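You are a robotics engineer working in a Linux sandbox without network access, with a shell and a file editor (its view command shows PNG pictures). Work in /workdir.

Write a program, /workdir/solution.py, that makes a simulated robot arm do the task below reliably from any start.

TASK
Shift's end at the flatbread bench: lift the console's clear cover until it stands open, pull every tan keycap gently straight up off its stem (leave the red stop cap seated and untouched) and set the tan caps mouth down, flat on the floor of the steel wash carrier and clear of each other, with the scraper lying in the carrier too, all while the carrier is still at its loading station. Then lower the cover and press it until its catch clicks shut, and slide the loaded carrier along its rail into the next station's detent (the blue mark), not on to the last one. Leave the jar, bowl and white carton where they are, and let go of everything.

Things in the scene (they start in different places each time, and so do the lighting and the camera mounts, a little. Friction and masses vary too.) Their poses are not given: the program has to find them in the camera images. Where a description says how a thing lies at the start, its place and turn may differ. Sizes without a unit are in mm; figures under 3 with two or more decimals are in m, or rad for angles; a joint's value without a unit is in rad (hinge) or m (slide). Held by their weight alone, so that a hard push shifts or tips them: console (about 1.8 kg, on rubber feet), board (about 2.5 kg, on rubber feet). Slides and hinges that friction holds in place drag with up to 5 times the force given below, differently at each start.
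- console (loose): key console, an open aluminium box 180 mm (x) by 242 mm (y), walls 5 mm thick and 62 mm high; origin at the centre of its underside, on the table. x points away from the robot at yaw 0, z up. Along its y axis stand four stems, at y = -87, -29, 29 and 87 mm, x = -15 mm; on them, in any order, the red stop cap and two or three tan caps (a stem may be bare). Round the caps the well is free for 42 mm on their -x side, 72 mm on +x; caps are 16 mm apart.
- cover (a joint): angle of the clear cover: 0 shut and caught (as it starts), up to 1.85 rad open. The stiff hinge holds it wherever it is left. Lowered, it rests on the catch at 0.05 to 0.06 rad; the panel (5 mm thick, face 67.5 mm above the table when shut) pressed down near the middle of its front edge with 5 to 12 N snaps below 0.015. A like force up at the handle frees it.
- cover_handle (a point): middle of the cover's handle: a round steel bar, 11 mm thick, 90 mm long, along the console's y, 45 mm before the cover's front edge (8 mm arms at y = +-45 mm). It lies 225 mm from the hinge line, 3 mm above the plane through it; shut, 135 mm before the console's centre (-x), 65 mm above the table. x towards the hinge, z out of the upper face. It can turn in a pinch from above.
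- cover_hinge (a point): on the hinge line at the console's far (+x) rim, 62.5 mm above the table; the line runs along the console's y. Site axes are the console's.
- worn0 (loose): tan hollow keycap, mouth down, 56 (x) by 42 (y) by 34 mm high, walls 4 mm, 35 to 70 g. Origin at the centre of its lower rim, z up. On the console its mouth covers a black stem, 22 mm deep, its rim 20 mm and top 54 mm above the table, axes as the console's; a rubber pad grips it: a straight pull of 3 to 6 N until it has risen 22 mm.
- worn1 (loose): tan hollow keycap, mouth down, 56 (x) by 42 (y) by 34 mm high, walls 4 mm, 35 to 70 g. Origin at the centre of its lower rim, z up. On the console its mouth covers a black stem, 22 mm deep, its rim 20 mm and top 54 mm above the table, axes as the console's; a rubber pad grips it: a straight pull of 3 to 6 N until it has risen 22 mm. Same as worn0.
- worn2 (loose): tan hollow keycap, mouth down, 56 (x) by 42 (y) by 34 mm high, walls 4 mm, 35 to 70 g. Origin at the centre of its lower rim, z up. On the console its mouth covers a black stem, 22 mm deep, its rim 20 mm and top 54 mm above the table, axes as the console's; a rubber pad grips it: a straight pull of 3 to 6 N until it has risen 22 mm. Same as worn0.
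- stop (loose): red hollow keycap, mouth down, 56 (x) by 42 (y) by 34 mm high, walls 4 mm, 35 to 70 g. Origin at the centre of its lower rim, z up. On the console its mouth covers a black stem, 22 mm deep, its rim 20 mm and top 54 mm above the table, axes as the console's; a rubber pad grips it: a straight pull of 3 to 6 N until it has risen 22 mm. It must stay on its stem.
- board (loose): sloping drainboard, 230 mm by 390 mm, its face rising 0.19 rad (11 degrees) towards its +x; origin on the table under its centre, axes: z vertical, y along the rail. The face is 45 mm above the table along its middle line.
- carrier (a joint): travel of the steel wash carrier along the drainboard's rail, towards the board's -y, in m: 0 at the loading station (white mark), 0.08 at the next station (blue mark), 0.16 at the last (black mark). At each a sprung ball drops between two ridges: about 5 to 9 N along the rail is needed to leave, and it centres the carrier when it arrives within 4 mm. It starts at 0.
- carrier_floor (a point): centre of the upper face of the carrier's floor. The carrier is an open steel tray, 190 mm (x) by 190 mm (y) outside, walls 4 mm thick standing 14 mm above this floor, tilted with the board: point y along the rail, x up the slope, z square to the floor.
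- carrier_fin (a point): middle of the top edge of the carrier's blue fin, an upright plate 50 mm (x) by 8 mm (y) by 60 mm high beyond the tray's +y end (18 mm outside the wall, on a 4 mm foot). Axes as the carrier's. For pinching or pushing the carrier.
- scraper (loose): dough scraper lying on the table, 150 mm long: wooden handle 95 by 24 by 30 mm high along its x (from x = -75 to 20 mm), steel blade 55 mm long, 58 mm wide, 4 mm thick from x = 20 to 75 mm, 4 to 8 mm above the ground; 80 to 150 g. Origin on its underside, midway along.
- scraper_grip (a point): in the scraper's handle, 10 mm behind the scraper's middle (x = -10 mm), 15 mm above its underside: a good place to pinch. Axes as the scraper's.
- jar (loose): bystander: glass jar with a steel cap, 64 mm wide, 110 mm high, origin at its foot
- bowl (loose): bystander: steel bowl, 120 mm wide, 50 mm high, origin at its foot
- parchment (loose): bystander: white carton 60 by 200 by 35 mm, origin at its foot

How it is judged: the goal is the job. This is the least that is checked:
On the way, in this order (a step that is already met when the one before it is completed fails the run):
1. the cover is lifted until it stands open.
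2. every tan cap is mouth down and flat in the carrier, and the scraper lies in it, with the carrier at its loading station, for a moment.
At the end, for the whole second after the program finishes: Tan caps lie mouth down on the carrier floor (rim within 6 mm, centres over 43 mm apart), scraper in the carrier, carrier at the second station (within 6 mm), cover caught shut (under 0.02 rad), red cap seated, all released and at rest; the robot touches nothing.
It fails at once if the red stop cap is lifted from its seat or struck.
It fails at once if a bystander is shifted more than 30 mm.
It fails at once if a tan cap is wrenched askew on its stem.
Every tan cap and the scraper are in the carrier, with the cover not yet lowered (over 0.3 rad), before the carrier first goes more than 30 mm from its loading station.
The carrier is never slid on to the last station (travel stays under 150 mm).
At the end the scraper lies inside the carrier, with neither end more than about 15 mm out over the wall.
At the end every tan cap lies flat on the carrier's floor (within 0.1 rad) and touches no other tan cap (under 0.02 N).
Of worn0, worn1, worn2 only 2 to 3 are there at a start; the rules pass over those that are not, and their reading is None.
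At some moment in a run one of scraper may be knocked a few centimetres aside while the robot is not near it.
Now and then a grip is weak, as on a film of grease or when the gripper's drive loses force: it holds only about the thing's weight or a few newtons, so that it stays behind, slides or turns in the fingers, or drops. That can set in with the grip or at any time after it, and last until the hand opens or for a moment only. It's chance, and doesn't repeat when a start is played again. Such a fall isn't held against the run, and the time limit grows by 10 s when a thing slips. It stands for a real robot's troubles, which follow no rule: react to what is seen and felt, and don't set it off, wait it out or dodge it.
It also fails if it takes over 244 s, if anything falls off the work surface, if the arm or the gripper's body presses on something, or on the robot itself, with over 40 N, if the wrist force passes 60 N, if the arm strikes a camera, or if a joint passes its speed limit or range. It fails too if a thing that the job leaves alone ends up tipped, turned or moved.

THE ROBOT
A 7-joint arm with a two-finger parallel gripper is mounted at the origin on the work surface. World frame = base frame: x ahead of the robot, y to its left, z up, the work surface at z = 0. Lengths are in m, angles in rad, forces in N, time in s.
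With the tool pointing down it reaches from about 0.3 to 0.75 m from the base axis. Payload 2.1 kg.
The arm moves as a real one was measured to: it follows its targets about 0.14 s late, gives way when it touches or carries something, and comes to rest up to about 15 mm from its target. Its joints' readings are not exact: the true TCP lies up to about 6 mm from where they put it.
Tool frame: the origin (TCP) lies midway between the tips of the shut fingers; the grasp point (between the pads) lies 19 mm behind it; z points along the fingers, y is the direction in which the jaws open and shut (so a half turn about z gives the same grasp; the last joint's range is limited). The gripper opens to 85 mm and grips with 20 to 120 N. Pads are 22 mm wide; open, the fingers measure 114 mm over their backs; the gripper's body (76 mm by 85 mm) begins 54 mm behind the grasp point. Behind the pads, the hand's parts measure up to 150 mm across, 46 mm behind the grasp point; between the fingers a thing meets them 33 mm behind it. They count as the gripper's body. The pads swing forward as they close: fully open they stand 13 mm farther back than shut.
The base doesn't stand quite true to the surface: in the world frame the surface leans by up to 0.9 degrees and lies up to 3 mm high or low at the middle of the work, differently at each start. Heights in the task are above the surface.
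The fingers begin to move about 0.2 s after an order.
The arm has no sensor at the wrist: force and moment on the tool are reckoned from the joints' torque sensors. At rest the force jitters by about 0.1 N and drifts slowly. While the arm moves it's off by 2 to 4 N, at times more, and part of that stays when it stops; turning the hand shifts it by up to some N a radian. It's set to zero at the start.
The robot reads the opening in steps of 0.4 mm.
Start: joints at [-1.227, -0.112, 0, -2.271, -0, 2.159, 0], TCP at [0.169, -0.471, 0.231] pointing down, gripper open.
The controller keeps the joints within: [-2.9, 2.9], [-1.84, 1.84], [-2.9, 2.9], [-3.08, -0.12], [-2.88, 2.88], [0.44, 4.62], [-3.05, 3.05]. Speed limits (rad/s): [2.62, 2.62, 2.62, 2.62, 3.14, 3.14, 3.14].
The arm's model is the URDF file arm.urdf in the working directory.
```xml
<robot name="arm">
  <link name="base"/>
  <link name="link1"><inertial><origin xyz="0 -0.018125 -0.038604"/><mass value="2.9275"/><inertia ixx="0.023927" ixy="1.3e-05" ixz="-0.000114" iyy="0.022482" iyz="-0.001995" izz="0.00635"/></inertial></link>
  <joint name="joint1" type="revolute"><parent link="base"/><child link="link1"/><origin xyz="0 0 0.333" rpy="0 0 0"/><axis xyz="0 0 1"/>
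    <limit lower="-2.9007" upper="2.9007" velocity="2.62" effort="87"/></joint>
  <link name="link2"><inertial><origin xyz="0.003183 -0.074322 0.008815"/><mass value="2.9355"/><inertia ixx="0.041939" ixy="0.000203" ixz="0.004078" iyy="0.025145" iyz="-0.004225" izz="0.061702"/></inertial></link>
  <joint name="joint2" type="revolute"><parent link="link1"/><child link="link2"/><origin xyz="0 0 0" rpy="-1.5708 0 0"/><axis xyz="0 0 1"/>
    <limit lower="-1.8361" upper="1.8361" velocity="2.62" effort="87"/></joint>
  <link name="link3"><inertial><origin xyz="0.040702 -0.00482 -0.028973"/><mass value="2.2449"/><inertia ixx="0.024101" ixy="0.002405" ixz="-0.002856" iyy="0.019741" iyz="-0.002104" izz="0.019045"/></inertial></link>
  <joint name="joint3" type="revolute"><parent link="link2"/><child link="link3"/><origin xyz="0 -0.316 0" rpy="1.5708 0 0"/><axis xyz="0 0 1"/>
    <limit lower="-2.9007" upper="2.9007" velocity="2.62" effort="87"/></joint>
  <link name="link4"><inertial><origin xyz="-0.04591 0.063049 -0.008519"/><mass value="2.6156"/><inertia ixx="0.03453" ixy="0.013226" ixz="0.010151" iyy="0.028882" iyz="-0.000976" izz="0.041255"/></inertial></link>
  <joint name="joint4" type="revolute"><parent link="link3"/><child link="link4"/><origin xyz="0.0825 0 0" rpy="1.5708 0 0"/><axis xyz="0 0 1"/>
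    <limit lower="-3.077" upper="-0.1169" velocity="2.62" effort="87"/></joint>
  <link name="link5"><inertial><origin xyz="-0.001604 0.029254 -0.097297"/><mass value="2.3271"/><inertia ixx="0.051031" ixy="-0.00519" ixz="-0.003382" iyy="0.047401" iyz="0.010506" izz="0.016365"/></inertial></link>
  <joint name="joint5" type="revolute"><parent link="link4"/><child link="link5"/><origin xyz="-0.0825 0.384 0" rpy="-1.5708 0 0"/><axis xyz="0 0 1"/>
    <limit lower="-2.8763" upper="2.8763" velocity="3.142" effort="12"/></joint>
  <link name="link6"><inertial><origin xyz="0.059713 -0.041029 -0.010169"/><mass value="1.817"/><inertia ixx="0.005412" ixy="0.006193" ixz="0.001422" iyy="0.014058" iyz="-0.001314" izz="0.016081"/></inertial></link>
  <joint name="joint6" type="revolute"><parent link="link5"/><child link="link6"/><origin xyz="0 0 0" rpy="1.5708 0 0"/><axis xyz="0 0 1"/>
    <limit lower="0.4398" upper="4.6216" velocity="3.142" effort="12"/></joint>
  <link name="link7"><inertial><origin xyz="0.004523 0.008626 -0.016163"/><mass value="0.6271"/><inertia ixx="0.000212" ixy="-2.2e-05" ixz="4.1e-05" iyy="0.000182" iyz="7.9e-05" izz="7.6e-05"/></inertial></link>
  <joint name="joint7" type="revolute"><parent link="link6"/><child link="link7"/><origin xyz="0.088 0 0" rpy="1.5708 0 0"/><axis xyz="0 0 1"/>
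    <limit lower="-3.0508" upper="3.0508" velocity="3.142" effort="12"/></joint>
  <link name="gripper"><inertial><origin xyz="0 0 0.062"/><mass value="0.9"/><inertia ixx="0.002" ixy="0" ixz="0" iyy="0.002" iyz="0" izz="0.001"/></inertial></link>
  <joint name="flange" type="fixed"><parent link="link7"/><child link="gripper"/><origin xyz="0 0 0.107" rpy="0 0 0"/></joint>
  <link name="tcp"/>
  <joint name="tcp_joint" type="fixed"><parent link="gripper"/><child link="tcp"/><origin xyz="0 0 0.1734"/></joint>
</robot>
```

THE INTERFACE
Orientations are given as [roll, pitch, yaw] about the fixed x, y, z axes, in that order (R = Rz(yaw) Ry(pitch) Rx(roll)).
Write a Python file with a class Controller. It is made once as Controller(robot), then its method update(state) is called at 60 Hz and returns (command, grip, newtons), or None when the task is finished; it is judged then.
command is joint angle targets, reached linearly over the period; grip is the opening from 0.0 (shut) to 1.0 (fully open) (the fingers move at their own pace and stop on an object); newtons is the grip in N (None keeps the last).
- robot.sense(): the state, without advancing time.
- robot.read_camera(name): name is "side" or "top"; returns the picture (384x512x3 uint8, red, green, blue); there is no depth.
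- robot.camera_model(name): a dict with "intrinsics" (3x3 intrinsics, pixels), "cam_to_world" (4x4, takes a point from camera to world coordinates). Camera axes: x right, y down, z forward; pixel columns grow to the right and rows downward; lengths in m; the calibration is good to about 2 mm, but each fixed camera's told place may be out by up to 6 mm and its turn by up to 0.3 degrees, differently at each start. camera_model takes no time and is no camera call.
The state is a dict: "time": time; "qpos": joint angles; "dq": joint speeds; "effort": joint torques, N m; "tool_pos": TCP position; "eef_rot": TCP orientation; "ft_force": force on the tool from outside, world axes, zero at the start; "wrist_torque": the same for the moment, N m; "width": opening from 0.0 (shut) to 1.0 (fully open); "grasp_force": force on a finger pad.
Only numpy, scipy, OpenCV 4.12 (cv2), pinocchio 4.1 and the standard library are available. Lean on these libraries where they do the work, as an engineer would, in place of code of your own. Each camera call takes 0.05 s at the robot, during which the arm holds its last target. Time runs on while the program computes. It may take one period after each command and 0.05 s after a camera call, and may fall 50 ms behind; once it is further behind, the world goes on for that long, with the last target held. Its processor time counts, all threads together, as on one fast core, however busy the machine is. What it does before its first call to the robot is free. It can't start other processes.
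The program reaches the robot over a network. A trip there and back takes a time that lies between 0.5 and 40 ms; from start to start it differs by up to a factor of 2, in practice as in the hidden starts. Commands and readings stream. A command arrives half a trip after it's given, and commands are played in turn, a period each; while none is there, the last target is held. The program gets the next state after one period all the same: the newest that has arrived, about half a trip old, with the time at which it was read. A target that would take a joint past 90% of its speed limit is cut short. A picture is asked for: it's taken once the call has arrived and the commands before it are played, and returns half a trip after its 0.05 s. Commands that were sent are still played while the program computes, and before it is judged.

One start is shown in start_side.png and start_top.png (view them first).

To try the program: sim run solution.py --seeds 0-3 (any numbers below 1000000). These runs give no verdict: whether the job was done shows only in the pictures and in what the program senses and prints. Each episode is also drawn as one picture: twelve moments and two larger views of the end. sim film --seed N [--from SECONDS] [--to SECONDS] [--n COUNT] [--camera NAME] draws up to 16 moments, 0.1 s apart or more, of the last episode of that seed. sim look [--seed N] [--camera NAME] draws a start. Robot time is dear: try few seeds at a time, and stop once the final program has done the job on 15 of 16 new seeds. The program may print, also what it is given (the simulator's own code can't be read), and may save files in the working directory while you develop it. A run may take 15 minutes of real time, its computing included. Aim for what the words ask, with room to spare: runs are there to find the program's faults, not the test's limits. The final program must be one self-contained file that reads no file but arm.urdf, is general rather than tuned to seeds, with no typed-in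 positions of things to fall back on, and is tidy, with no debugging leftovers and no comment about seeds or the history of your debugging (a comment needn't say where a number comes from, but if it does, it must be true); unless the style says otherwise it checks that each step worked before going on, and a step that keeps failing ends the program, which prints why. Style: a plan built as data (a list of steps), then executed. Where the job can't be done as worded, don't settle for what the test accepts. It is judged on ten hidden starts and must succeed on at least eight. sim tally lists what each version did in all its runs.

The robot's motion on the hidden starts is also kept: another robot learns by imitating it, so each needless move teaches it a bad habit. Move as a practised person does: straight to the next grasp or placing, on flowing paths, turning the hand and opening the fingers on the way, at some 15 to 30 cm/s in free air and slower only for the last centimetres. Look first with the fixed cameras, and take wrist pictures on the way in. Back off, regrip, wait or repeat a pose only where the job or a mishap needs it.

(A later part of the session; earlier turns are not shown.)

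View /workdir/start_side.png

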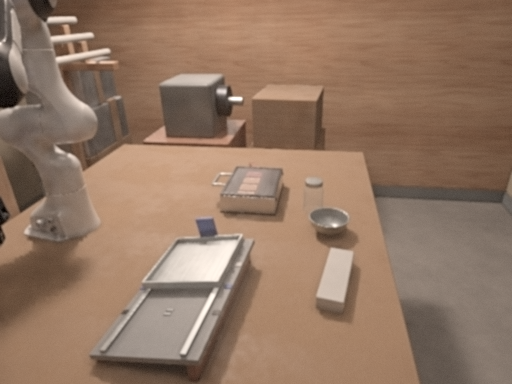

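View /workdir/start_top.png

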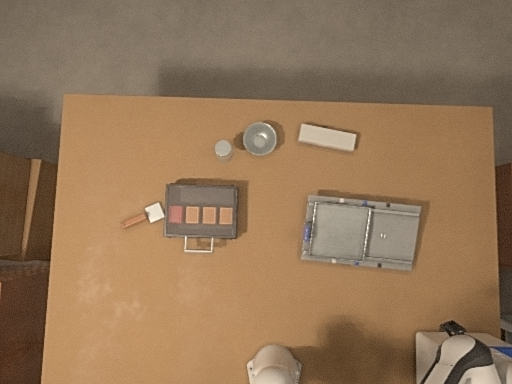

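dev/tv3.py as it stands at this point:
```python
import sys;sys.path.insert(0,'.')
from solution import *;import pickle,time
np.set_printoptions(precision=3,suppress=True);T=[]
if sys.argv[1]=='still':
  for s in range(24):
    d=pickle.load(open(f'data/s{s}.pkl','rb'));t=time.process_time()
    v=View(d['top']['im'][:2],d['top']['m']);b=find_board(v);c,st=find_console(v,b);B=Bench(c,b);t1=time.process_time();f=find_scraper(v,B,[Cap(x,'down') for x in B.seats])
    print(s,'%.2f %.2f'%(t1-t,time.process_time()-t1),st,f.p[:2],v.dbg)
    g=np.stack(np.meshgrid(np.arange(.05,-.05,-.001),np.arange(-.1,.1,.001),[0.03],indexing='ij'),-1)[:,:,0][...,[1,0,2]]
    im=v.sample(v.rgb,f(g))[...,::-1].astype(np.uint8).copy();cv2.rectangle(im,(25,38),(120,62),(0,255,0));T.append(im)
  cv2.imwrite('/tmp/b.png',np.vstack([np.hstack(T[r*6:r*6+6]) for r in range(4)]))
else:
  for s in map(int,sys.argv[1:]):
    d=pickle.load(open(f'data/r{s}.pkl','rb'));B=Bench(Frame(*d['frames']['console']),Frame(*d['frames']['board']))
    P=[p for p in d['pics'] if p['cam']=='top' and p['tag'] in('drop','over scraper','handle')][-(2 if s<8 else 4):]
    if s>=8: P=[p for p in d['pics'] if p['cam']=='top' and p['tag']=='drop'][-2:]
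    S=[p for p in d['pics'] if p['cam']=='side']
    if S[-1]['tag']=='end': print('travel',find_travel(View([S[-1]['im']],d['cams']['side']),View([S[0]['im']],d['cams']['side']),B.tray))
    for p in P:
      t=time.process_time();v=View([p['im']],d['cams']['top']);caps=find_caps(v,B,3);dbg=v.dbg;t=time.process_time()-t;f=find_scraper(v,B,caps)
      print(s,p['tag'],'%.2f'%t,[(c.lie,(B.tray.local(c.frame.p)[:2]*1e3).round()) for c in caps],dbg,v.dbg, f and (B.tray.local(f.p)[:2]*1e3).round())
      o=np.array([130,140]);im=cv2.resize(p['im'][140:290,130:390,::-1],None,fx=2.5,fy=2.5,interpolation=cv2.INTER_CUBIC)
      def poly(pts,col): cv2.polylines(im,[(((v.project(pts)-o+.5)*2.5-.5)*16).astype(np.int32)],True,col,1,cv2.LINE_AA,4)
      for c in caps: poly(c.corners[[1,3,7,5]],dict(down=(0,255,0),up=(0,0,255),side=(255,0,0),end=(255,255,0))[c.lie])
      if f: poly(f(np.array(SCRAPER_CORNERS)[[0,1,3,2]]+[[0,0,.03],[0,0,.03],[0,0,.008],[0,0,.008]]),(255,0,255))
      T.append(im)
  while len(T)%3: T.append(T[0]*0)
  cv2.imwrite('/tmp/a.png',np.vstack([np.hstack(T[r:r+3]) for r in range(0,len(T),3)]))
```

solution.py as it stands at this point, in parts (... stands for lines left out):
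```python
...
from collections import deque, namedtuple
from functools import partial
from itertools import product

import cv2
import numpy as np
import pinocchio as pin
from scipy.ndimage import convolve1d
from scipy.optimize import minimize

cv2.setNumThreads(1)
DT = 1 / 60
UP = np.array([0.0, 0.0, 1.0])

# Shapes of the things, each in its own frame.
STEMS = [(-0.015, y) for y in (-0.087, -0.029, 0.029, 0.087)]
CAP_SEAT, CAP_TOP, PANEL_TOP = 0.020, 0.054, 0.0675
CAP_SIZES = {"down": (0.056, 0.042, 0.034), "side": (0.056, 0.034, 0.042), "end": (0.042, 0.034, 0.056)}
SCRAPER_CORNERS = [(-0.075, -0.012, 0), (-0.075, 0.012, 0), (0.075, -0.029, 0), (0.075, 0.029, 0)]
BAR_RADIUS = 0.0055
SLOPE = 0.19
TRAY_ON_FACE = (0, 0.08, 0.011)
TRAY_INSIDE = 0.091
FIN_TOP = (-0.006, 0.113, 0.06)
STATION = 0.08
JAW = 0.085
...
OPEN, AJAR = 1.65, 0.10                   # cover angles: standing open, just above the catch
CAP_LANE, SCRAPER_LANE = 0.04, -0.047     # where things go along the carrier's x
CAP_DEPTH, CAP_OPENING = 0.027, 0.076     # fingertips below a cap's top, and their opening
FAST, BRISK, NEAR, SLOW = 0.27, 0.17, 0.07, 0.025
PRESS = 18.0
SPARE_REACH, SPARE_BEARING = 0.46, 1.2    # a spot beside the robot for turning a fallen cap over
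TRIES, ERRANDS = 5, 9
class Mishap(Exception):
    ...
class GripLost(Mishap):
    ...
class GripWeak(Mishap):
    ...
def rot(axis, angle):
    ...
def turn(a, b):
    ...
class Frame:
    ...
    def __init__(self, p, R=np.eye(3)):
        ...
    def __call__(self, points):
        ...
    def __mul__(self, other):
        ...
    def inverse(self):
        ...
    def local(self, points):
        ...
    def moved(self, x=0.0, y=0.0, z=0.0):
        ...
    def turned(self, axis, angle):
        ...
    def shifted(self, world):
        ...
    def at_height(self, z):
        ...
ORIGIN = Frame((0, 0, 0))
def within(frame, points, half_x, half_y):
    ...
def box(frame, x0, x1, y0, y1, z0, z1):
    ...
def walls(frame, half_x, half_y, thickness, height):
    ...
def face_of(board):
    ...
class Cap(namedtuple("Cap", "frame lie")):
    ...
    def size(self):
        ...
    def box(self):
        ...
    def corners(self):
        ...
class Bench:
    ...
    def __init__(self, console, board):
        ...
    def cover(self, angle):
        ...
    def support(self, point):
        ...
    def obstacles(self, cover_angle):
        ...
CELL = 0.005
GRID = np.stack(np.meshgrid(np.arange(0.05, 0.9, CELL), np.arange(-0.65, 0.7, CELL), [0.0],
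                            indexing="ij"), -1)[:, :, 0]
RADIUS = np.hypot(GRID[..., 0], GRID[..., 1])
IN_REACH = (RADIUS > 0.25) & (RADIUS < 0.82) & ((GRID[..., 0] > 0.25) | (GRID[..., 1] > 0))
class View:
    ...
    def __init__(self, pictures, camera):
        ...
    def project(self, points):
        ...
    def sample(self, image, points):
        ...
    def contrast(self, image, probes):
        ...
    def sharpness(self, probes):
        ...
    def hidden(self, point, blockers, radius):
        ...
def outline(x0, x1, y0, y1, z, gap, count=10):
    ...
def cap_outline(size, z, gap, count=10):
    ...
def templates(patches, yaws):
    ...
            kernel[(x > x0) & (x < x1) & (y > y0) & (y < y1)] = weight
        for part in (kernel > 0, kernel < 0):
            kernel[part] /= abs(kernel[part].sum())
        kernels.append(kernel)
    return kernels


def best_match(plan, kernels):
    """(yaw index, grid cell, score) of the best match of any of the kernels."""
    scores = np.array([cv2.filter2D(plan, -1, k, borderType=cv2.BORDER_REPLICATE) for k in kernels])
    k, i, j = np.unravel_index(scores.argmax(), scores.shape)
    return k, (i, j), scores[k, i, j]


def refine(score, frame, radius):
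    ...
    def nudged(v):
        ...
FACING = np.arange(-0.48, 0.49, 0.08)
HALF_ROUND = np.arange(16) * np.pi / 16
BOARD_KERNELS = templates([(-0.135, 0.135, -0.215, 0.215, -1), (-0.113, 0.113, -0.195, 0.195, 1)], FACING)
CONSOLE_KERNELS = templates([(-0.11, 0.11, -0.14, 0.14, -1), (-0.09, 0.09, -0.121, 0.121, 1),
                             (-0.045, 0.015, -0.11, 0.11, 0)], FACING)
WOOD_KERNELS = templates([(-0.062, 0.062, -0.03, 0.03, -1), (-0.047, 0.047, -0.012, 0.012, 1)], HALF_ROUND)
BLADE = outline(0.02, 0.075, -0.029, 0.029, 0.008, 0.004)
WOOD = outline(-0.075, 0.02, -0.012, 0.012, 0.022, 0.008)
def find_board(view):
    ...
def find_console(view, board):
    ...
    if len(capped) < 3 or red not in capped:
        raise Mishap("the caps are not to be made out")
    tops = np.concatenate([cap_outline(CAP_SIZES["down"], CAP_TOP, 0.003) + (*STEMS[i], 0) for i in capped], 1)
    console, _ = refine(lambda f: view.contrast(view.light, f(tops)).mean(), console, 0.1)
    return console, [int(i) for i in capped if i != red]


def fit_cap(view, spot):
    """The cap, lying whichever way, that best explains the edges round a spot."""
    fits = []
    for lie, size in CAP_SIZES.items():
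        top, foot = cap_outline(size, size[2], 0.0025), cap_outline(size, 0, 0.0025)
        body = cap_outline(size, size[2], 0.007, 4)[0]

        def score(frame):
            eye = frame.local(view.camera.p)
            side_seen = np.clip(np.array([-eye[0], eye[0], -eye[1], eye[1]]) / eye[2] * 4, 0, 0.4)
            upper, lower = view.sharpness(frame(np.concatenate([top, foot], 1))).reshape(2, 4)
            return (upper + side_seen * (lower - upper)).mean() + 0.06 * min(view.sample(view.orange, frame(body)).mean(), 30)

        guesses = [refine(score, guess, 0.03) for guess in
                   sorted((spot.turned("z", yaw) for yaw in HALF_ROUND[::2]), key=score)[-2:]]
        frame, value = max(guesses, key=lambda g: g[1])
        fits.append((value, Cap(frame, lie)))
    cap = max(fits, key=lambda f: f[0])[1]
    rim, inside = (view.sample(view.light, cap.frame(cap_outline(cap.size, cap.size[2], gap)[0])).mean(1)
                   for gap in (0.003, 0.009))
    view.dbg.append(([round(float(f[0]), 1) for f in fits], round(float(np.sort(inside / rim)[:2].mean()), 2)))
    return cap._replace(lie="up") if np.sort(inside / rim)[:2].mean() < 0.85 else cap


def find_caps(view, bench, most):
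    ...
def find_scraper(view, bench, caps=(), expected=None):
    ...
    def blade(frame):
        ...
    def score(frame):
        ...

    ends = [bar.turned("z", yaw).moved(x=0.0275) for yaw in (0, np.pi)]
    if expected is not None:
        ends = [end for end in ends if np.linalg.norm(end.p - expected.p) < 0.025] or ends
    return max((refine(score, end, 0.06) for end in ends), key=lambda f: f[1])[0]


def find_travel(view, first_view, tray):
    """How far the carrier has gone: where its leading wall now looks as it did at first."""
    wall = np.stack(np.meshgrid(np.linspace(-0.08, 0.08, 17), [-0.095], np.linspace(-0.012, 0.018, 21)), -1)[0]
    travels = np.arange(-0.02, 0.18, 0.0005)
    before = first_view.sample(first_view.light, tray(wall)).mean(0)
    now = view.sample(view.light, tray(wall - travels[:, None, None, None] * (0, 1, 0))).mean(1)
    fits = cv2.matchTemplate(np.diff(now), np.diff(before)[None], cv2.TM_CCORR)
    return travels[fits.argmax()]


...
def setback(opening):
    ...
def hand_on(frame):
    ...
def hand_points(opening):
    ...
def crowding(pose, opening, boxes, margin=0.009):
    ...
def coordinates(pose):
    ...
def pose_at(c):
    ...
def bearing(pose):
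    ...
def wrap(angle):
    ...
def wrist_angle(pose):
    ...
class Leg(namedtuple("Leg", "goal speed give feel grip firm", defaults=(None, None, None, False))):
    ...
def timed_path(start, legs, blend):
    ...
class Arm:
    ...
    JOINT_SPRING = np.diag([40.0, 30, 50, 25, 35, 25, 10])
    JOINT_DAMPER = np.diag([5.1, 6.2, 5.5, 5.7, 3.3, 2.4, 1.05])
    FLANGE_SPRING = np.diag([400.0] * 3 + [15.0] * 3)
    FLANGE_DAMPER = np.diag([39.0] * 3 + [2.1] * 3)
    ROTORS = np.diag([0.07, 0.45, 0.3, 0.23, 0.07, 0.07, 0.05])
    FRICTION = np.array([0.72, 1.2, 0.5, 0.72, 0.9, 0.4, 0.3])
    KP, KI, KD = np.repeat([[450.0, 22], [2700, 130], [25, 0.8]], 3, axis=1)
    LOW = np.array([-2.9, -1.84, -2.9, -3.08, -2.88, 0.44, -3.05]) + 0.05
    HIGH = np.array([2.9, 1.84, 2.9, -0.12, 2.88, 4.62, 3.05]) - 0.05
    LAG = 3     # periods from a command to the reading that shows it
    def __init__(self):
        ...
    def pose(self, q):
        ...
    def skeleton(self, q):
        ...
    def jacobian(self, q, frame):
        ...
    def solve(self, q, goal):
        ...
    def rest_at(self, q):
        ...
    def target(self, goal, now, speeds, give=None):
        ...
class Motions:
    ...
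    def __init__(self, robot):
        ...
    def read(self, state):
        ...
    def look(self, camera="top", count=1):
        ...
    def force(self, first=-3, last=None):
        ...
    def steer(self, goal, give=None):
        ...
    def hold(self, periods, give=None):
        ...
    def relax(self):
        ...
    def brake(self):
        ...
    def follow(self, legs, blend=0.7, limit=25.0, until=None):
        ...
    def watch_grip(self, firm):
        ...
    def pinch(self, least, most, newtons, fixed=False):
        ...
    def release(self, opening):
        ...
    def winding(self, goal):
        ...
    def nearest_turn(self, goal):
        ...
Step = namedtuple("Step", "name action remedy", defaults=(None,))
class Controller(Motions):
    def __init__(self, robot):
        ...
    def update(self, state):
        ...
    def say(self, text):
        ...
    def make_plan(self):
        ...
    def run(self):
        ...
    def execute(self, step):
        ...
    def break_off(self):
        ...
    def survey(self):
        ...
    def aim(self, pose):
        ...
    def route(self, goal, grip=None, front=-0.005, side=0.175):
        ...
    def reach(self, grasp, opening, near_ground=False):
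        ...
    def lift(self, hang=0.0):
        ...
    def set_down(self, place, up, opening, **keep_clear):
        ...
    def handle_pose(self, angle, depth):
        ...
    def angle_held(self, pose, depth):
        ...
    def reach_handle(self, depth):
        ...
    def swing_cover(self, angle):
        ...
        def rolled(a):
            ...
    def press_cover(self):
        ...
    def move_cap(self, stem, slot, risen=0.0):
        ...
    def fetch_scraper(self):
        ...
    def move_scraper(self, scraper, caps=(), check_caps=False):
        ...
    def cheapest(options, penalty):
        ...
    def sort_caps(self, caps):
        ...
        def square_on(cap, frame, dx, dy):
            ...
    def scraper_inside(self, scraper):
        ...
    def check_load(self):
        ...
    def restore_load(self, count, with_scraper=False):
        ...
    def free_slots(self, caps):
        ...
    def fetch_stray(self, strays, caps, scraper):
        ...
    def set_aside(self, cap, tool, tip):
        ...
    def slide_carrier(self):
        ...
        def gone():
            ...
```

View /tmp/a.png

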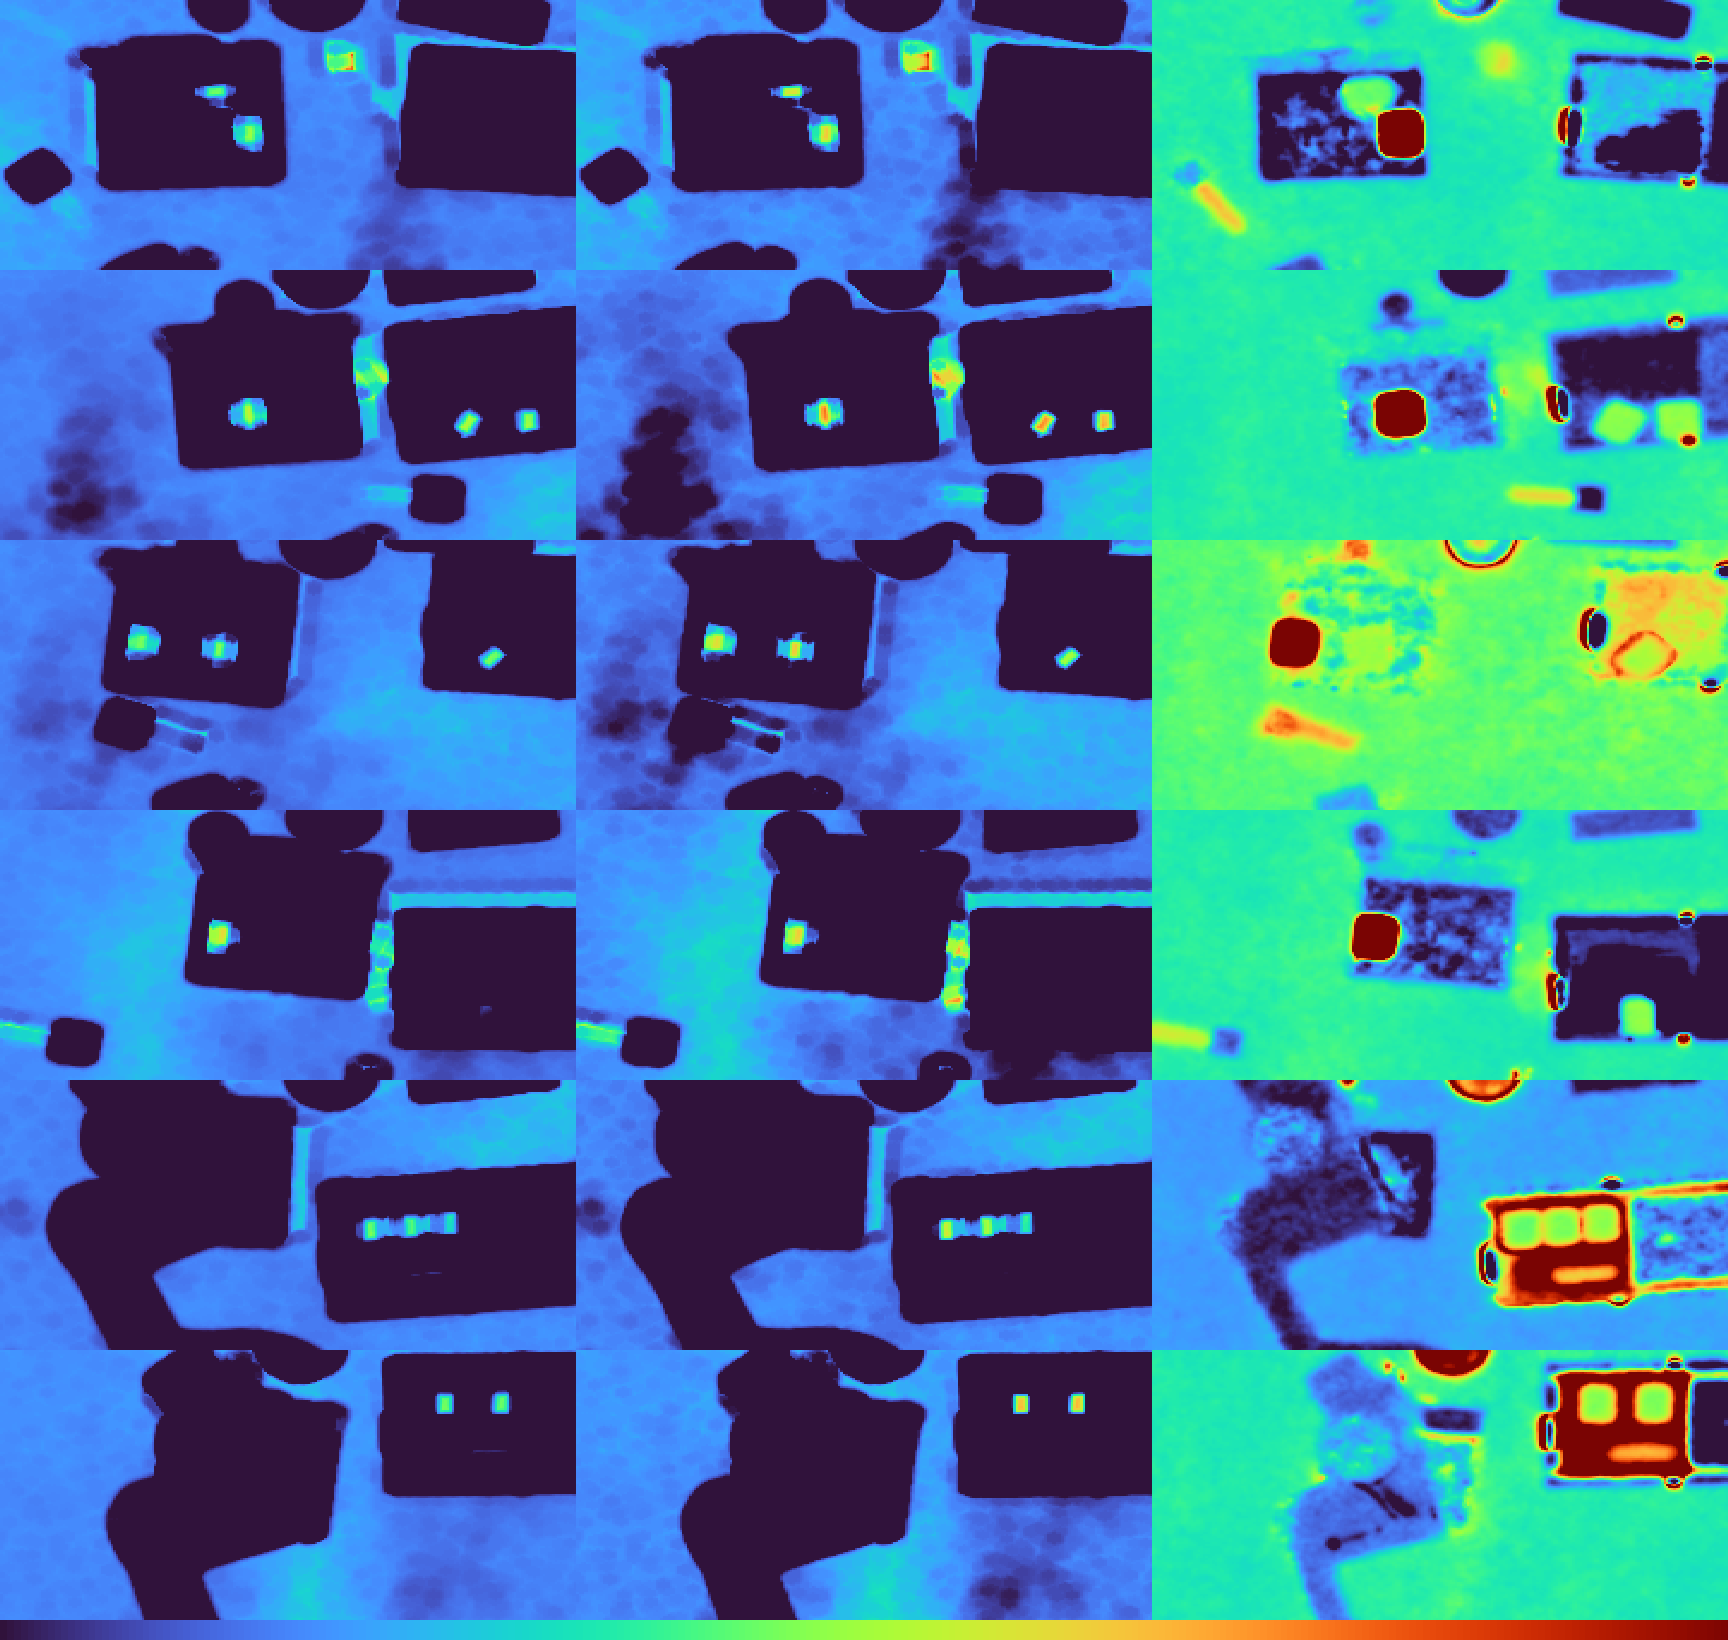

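```bash
cd /workdir; python3 - <<'E'
s=open('solution.py').read()
a=s.index("def fit_cap(");b=s.index("def find_travel(")
s=s[:a]+'''class CapPatch:
    """The pixels round a spot, to be explained as a cap on some background."""
    SOFTNESS = np.array([0.5, 0.8])     # of edges in brightness and in colour, px

    def __init__(self, view, spot):
        self.view = view
        middle = view.project(spot((0, 0, 0.025)))
        offsets = np.mgrid[-14:15, -14:15].reshape(2, -1).T
        offsets = offsets[np.hypot(*offsets.T) < 14.5]
        self.pixels = np.clip(offsets + middle.round().astype(int), 0, np.array(view.rgb.shape[1::-1]) - 1)
        u, v = self.pixels.T
        self.values = view.rgb[v, u] @ (0.3, 0.59, 0.11), view.tint[v, u]
        around = np.arctan2(*offsets.T)[:, None] - np.arange(10) * np.pi / 5
        self.sectors = np.maximum(1 - np.abs(wrap(around)) * 5 / np.pi, 0)

    def cover(self, points):
        """How much of each pixel lies within the outline of some points, in brightness and in colour."""
        hull = cv2.convexHull(np.float32(self.view.project(points)))[:, 0]
        edges = np.roll(hull, -1, 0) - hull
        normals = edges[:, ::-1] * (-1, 1) / np.hypot(*edges.T)[:, None]
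        depth = (self.pixels @ normals.T - (hull * normals).sum(1)).min(1)
        return expit(depth / self.SOFTNESS[:, None])

    def misfit(self, cap):
        """What is left when each face in sight, and each sector of the background, has its best colour."""
        corners = cap.corners
        eye = cap.frame.local(self.view.camera.p)
        top, whole = self.cover(corners[1::2]), self.cover(corners)
        flank = np.minimum(self.cover(corners[4:] if eye[0] > 0 else corners[:4]), whole - top)
        faces = [top, flank, whole - top - flank]
        if cap.lie == "up":
            mouth = cap.frame(cap.frame.local(corners[1::2]) * (0.86, 0.81, 1))
            bottom = np.minimum(self.cover(mouth - 0.03 * cap.frame.R[:, 2]), self.cover(mouth))
            faces += [self.cover(mouth), bottom]
        total = 0.0
        for k, values in enumerate(self.values):
            shares = np.column_stack([face[k] for face in faces] + [self.sectors * (1 - whole[k])[:, None]])
            colours = np.linalg.solve(shares.T @ shares + 1e-3 * np.eye(shares.shape[1]), shares.T @ values)
            total += np.abs(shares @ colours - values).mean()
        return total

    def fit(self, cap):
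        frame, value = refine(lambda f: -self.misfit(Cap(f, cap.lie)), cap.frame, 0.03)
        return -value, Cap(frame, cap.lie)


def fit_cap(view, spot):
    """The cap, lying whichever way, that best explains the picture round a spot."""
    patch, fits = CapPatch(view, spot), {}
    for lie in CAP_SIZES:
        guesses = sorted((Cap(spot.turned("z", yaw), lie) for yaw in HALF_ROUND[::2]), key=patch.misfit)
        fits[lie] = min(map(patch.fit, guesses[:2]), key=lambda f: f[0])
    misfit, cap = patch.fit(fits["down"][1]._replace(lie="up"))
    view.dbg.append([round(float(f[0]), 2) for f in fits.values()] + [round(float(misfit), 2)])
    fits["up"] = misfit * 1.12, cap     # its hollow gives it more freedom to fit anything
    return min(fits.values(), key=lambda f: f[0])[1]


def find_caps(view, bench, scraper, most, expected=()):
    """The tan caps in sight with the cover open. One that is close to an expected frame is taken to lie mouth down."""
    points = bench.ground + 0.03 * UP
    on_grey = within(bench.face, points, 0.11, 0.19) | within(bench.console, points, 0.085, 0.116)
    warm, tint, orange, ruddy = (view.sample(image, points) for image in (view.warm, view.tint, view.orange, view.ruddy))
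    plan = np.clip(np.where(on_grey, np.minimum((warm - 0.3) / 0.3, (tint - 25) / 30), (orange - 10) / 22), 0, 1)
    plan[~IN_REACH | (cv2.dilate(np.uint8(ruddy > 45), np.ones((3, 3), np.uint8)) > 0)] = 0
    if scraper is not None:
        plan[within(scraper.moved(x=-0.0275), points, 0.055, 0.02)] = 0
    caps, view.dbg = [], []
    while len(caps) < most:
        blobs = cv2.GaussianBlur(plan, (0, 0), 0.011 / CELL)
        cell = np.unravel_index(blobs.argmax(), blobs.shape)
        view.dbg.append(round(float(blobs[cell]), 2))
        if blobs[cell] < 0.55:
            break
        spot = bench.support(bench.ground[cell])
        near = [frame for frame in expected if within(frame, spot.p, 0.018, 0.018)]
        cap = CapPatch(view, near[0]).fit(Cap(near[0], "down"))[1] if near else fit_cap(view, spot)
        plan[within(cap.frame, points, *cap.size[:2] / 2 + 0.009) | within(spot, points, 0.015, 0.015)] = 0
        caps.append(cap)
    return caps


def find_scraper(view, bench, expected=None):
    """The scraper's frame, or None: a bar of wood, with the blade at one end."""
    points = bench.ground + 0.022 * UP
    on_board = within(bench.face, points, 0.107, 0.187)
    ruddy = view.sample(view.ruddy, points)
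    plan = (1 - view.sample(view.grey, points)) * np.where(on_board, 1, np.clip(ruddy / 14, 0, 1))
    plan[~IN_REACH | (cv2.dilate(np.uint8(ruddy > 45), np.ones((5, 5), np.uint8)) > 0)] = 0
    for seat in bench.seats:
        plan[within(seat, points, 0.04, 0.03)] = 0
    # On the grey board a cap matches half as well as the wood does.
    handicap = 0.33 * on_board
    if expected is not None:
        handicap = handicap - 0.15 * within(expected, points, 0.09, 0.06)
    k, cell, fit = best_match(np.float32(plan), WOOD_KERNELS, handicap)
    view.dbg = round(float(fit), 2)
    if fit < 0.24:
        return None
    bar = bench.support(bench.ground[cell])
    bar = bar.turned("z", HALF_ROUND[k] - np.arctan2(bar.R[1, 0], bar.R[0, 0]))
    wood = view.tint / 50 if on_board[cell] else view.ruddy / 12

    def score(frame):
        blade = view.sample(view.grey, frame(BLADE[0])).mean() * np.median(view.sharpness(frame(BLADE[:, 1:])))
        return view.contrast(wood, frame(WOOD)) @ (0.3, 0, 0.5, 0.5) + 0.1 * blade

    ends = [bar.turned("z", yaw).moved(x=0.0275) for yaw in (0, np.pi)]
    if expected is not None and on_board[cell]:
        ends = [end for end in ends if np.linalg.norm(end.p - expected.p) < 0.025] or ends
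    return max((refine(score, end, 0.06) for end in ends), key=lambda f: f[1])[0]


'''+s[b:]
s=s.replace("from scipy.optimize import minimize\n","from scipy.optimize import minimize\nfrom scipy.special import expit\n")
s=s.replace("def best_match(plan, kernels):","def best_match(plan, kernels, handicap=0.0):")
s=s.replace("for k in kernels])\n    k, i, j","for k in kernels]) - handicap\n    k, i, j")
open('solution.py','w').write(s)
s=open('dev/tv3.py').read()
s=s.replace("find_scraper(v,B,[Cap(x,'down') for x in B.seats])","find_scraper(v,B)").replace("caps=find_caps(v,B,3);dbg=v.dbg;t=time.process_time()-t;f=find_scraper(v,B,caps)","f=find_scraper(v,B);sd=v.dbg;caps=find_caps(v,B,f,4);dbg=v.dbg;t=time.process_time()-t").replace("dbg,v.dbg,","dbg,sd,")
s=s.replace("(c.lie,(B.tray.local(c.frame.p)[:2]*1e3).round())","(c.lie,*[int(x) for x in B.tray.local(c.frame.p)[:2]*1e3])")
open('dev/tv3.py','w').write(s)
E
python3 dev/tv3.py 3 4 5 8 9 10 11
```

View /tmp/a.png

```text
3 over scraper 1.12 [('down', 39, 3), ('down', 39, -56), ('down', 39, 62)] [0.99, [15.0, 16.67, 19.1, 14.5], 0.98, [12.34, 13.2, 18.58, 11.31], 0.98, [14.33, 15.13, 17.7, 13.72], 0.22] 0.17 None
3 handle 1.15 [('down', 39, 4), ('down', 39, -55), ('down', 39, 62)] [0.99, [14.55, 16.12, 18.53, 14.09], 0.98, [12.11, 12.81, 18.12, 11.13], 0.97, [13.62, 14.45, 17.01, 13.01], 0.21] 0.42 [-54.  -8.]
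travel 0.08250000000000009
4 over scraper 0.83 [('down', 38, -40), ('down', 38, 40)] [0.94, [9.4, 11.64, 16.03, 8.49], 0.93, [8.41, 10.62, 14.29, 7.65], 0.09] 0.32 [-170.  613.]
4 handle 0.84 [('down', 38, -40), ('down', 38, 40)] [0.94, [8.97, 11.08, 15.28, 8.06], 0.94, [7.55, 9.65, 13.04, 6.91], 0.09] 0.52 [-50.  -4.]
travel 0.08350000000000009
5 over scraper 1.46 [('down', 40, 4), ('down', 41, -52), ('down', 40, 59), ('down', 113, 327)] [0.96, [13.52, 15.01, 16.14, 13.35], 0.95, [11.62, 13.69, 13.48, 11.28], 0.93, [11.86, 11.93, 12.66, 11.25], 0.77, [7.92, 9.63, 10.88, 7.86]] 0.18 None
5 handle 1.20 [('down', 40, 5), ('down', 40, -51), ('down', 39, 60)] [0.98, [13.29, 18.37, 15.59, 13.04], 0.96, [10.23, 14.91, 12.22, 10.05], 0.94, [16.22, 16.44, 18.38, 15.43], 0.16] 0.46 [-47.   1.]
8 drop 0.81 [('down', 10, 410), ('down', 85, 220)] [0.96, [13.4, 14.1, 20.95, 12.55], 0.87, [13.27, 14.1, 14.05, 12.35], 0.23] 0.4 [-137.  675.]
8 drop 1.15 [('down', 11, 410), ('down', 85, 220)] [0.96, [13.49, 14.07, 20.95, 12.56], 0.88, [13.11, 13.91, 13.94, 12.22], 0.23] 0.43 [-189.  627.]
9 drop 1.35 [('down', -56, 28), ('down', -62, -62), ('side', 21, 163)] [0.98, [11.91, 12.35, 15.09, 11.45], 0.98, [11.59, 12.41, 12.31, 10.66], 0.89, [28.31, 26.25, 27.44, 23.96], 0.35] 0.53 [-53. 721.]
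9 drop 1.40 [('down', -57, 27), ('down', -62, -62), ('side', 21, 164)] [0.98, [12.01, 12.41, 15.28, 11.56], 0.98, [11.48, 12.46, 12.25, 10.53], 0.89, [28.27, 26.26, 27.42, 24.02], 0.39] 0.51 [-192.  124.]
10 drop 0.84 [('up', -79, 434), ('down', -55, 34)] [0.98, [12.96, 17.09, 24.42, 11.19], 0.95, [11.43, 12.64, 15.28, 10.65], 0.2] 0.47 [-179.  691.]
10 drop 1.29 [('up', -79, 434), ('down', -55, 34)] [0.98, [13.13, 17.47, 24.95, 11.24], 0.95, [8.0, 9.43, 11.74, 7.47], 0.24] 0.48 [-235.  525.]
11 drop 1.37 [('down', -61, -8), ('side', 46, 140), ('end', -44, 143)] [0.8, [13.18, 16.59, 15.44, 12.81], 0.79, [31.54, 29.81, 31.41, 28.47], 0.77, [21.59, 21.79, 19.6, 20.0], 0.21] 0.45 [-112.  652.]
11 drop 1.67 [('side', 47, 140), ('end', -44, 142), ('end', -42, -14)] [0.77, [29.95, 28.04, 29.85, 26.93], 0.76, [19.34, 19.53, 17.23, 17.57], 0.73, [23.15, 23.29, 20.04, 19.68], 0.2] 0.43 [-89.  11.]
```

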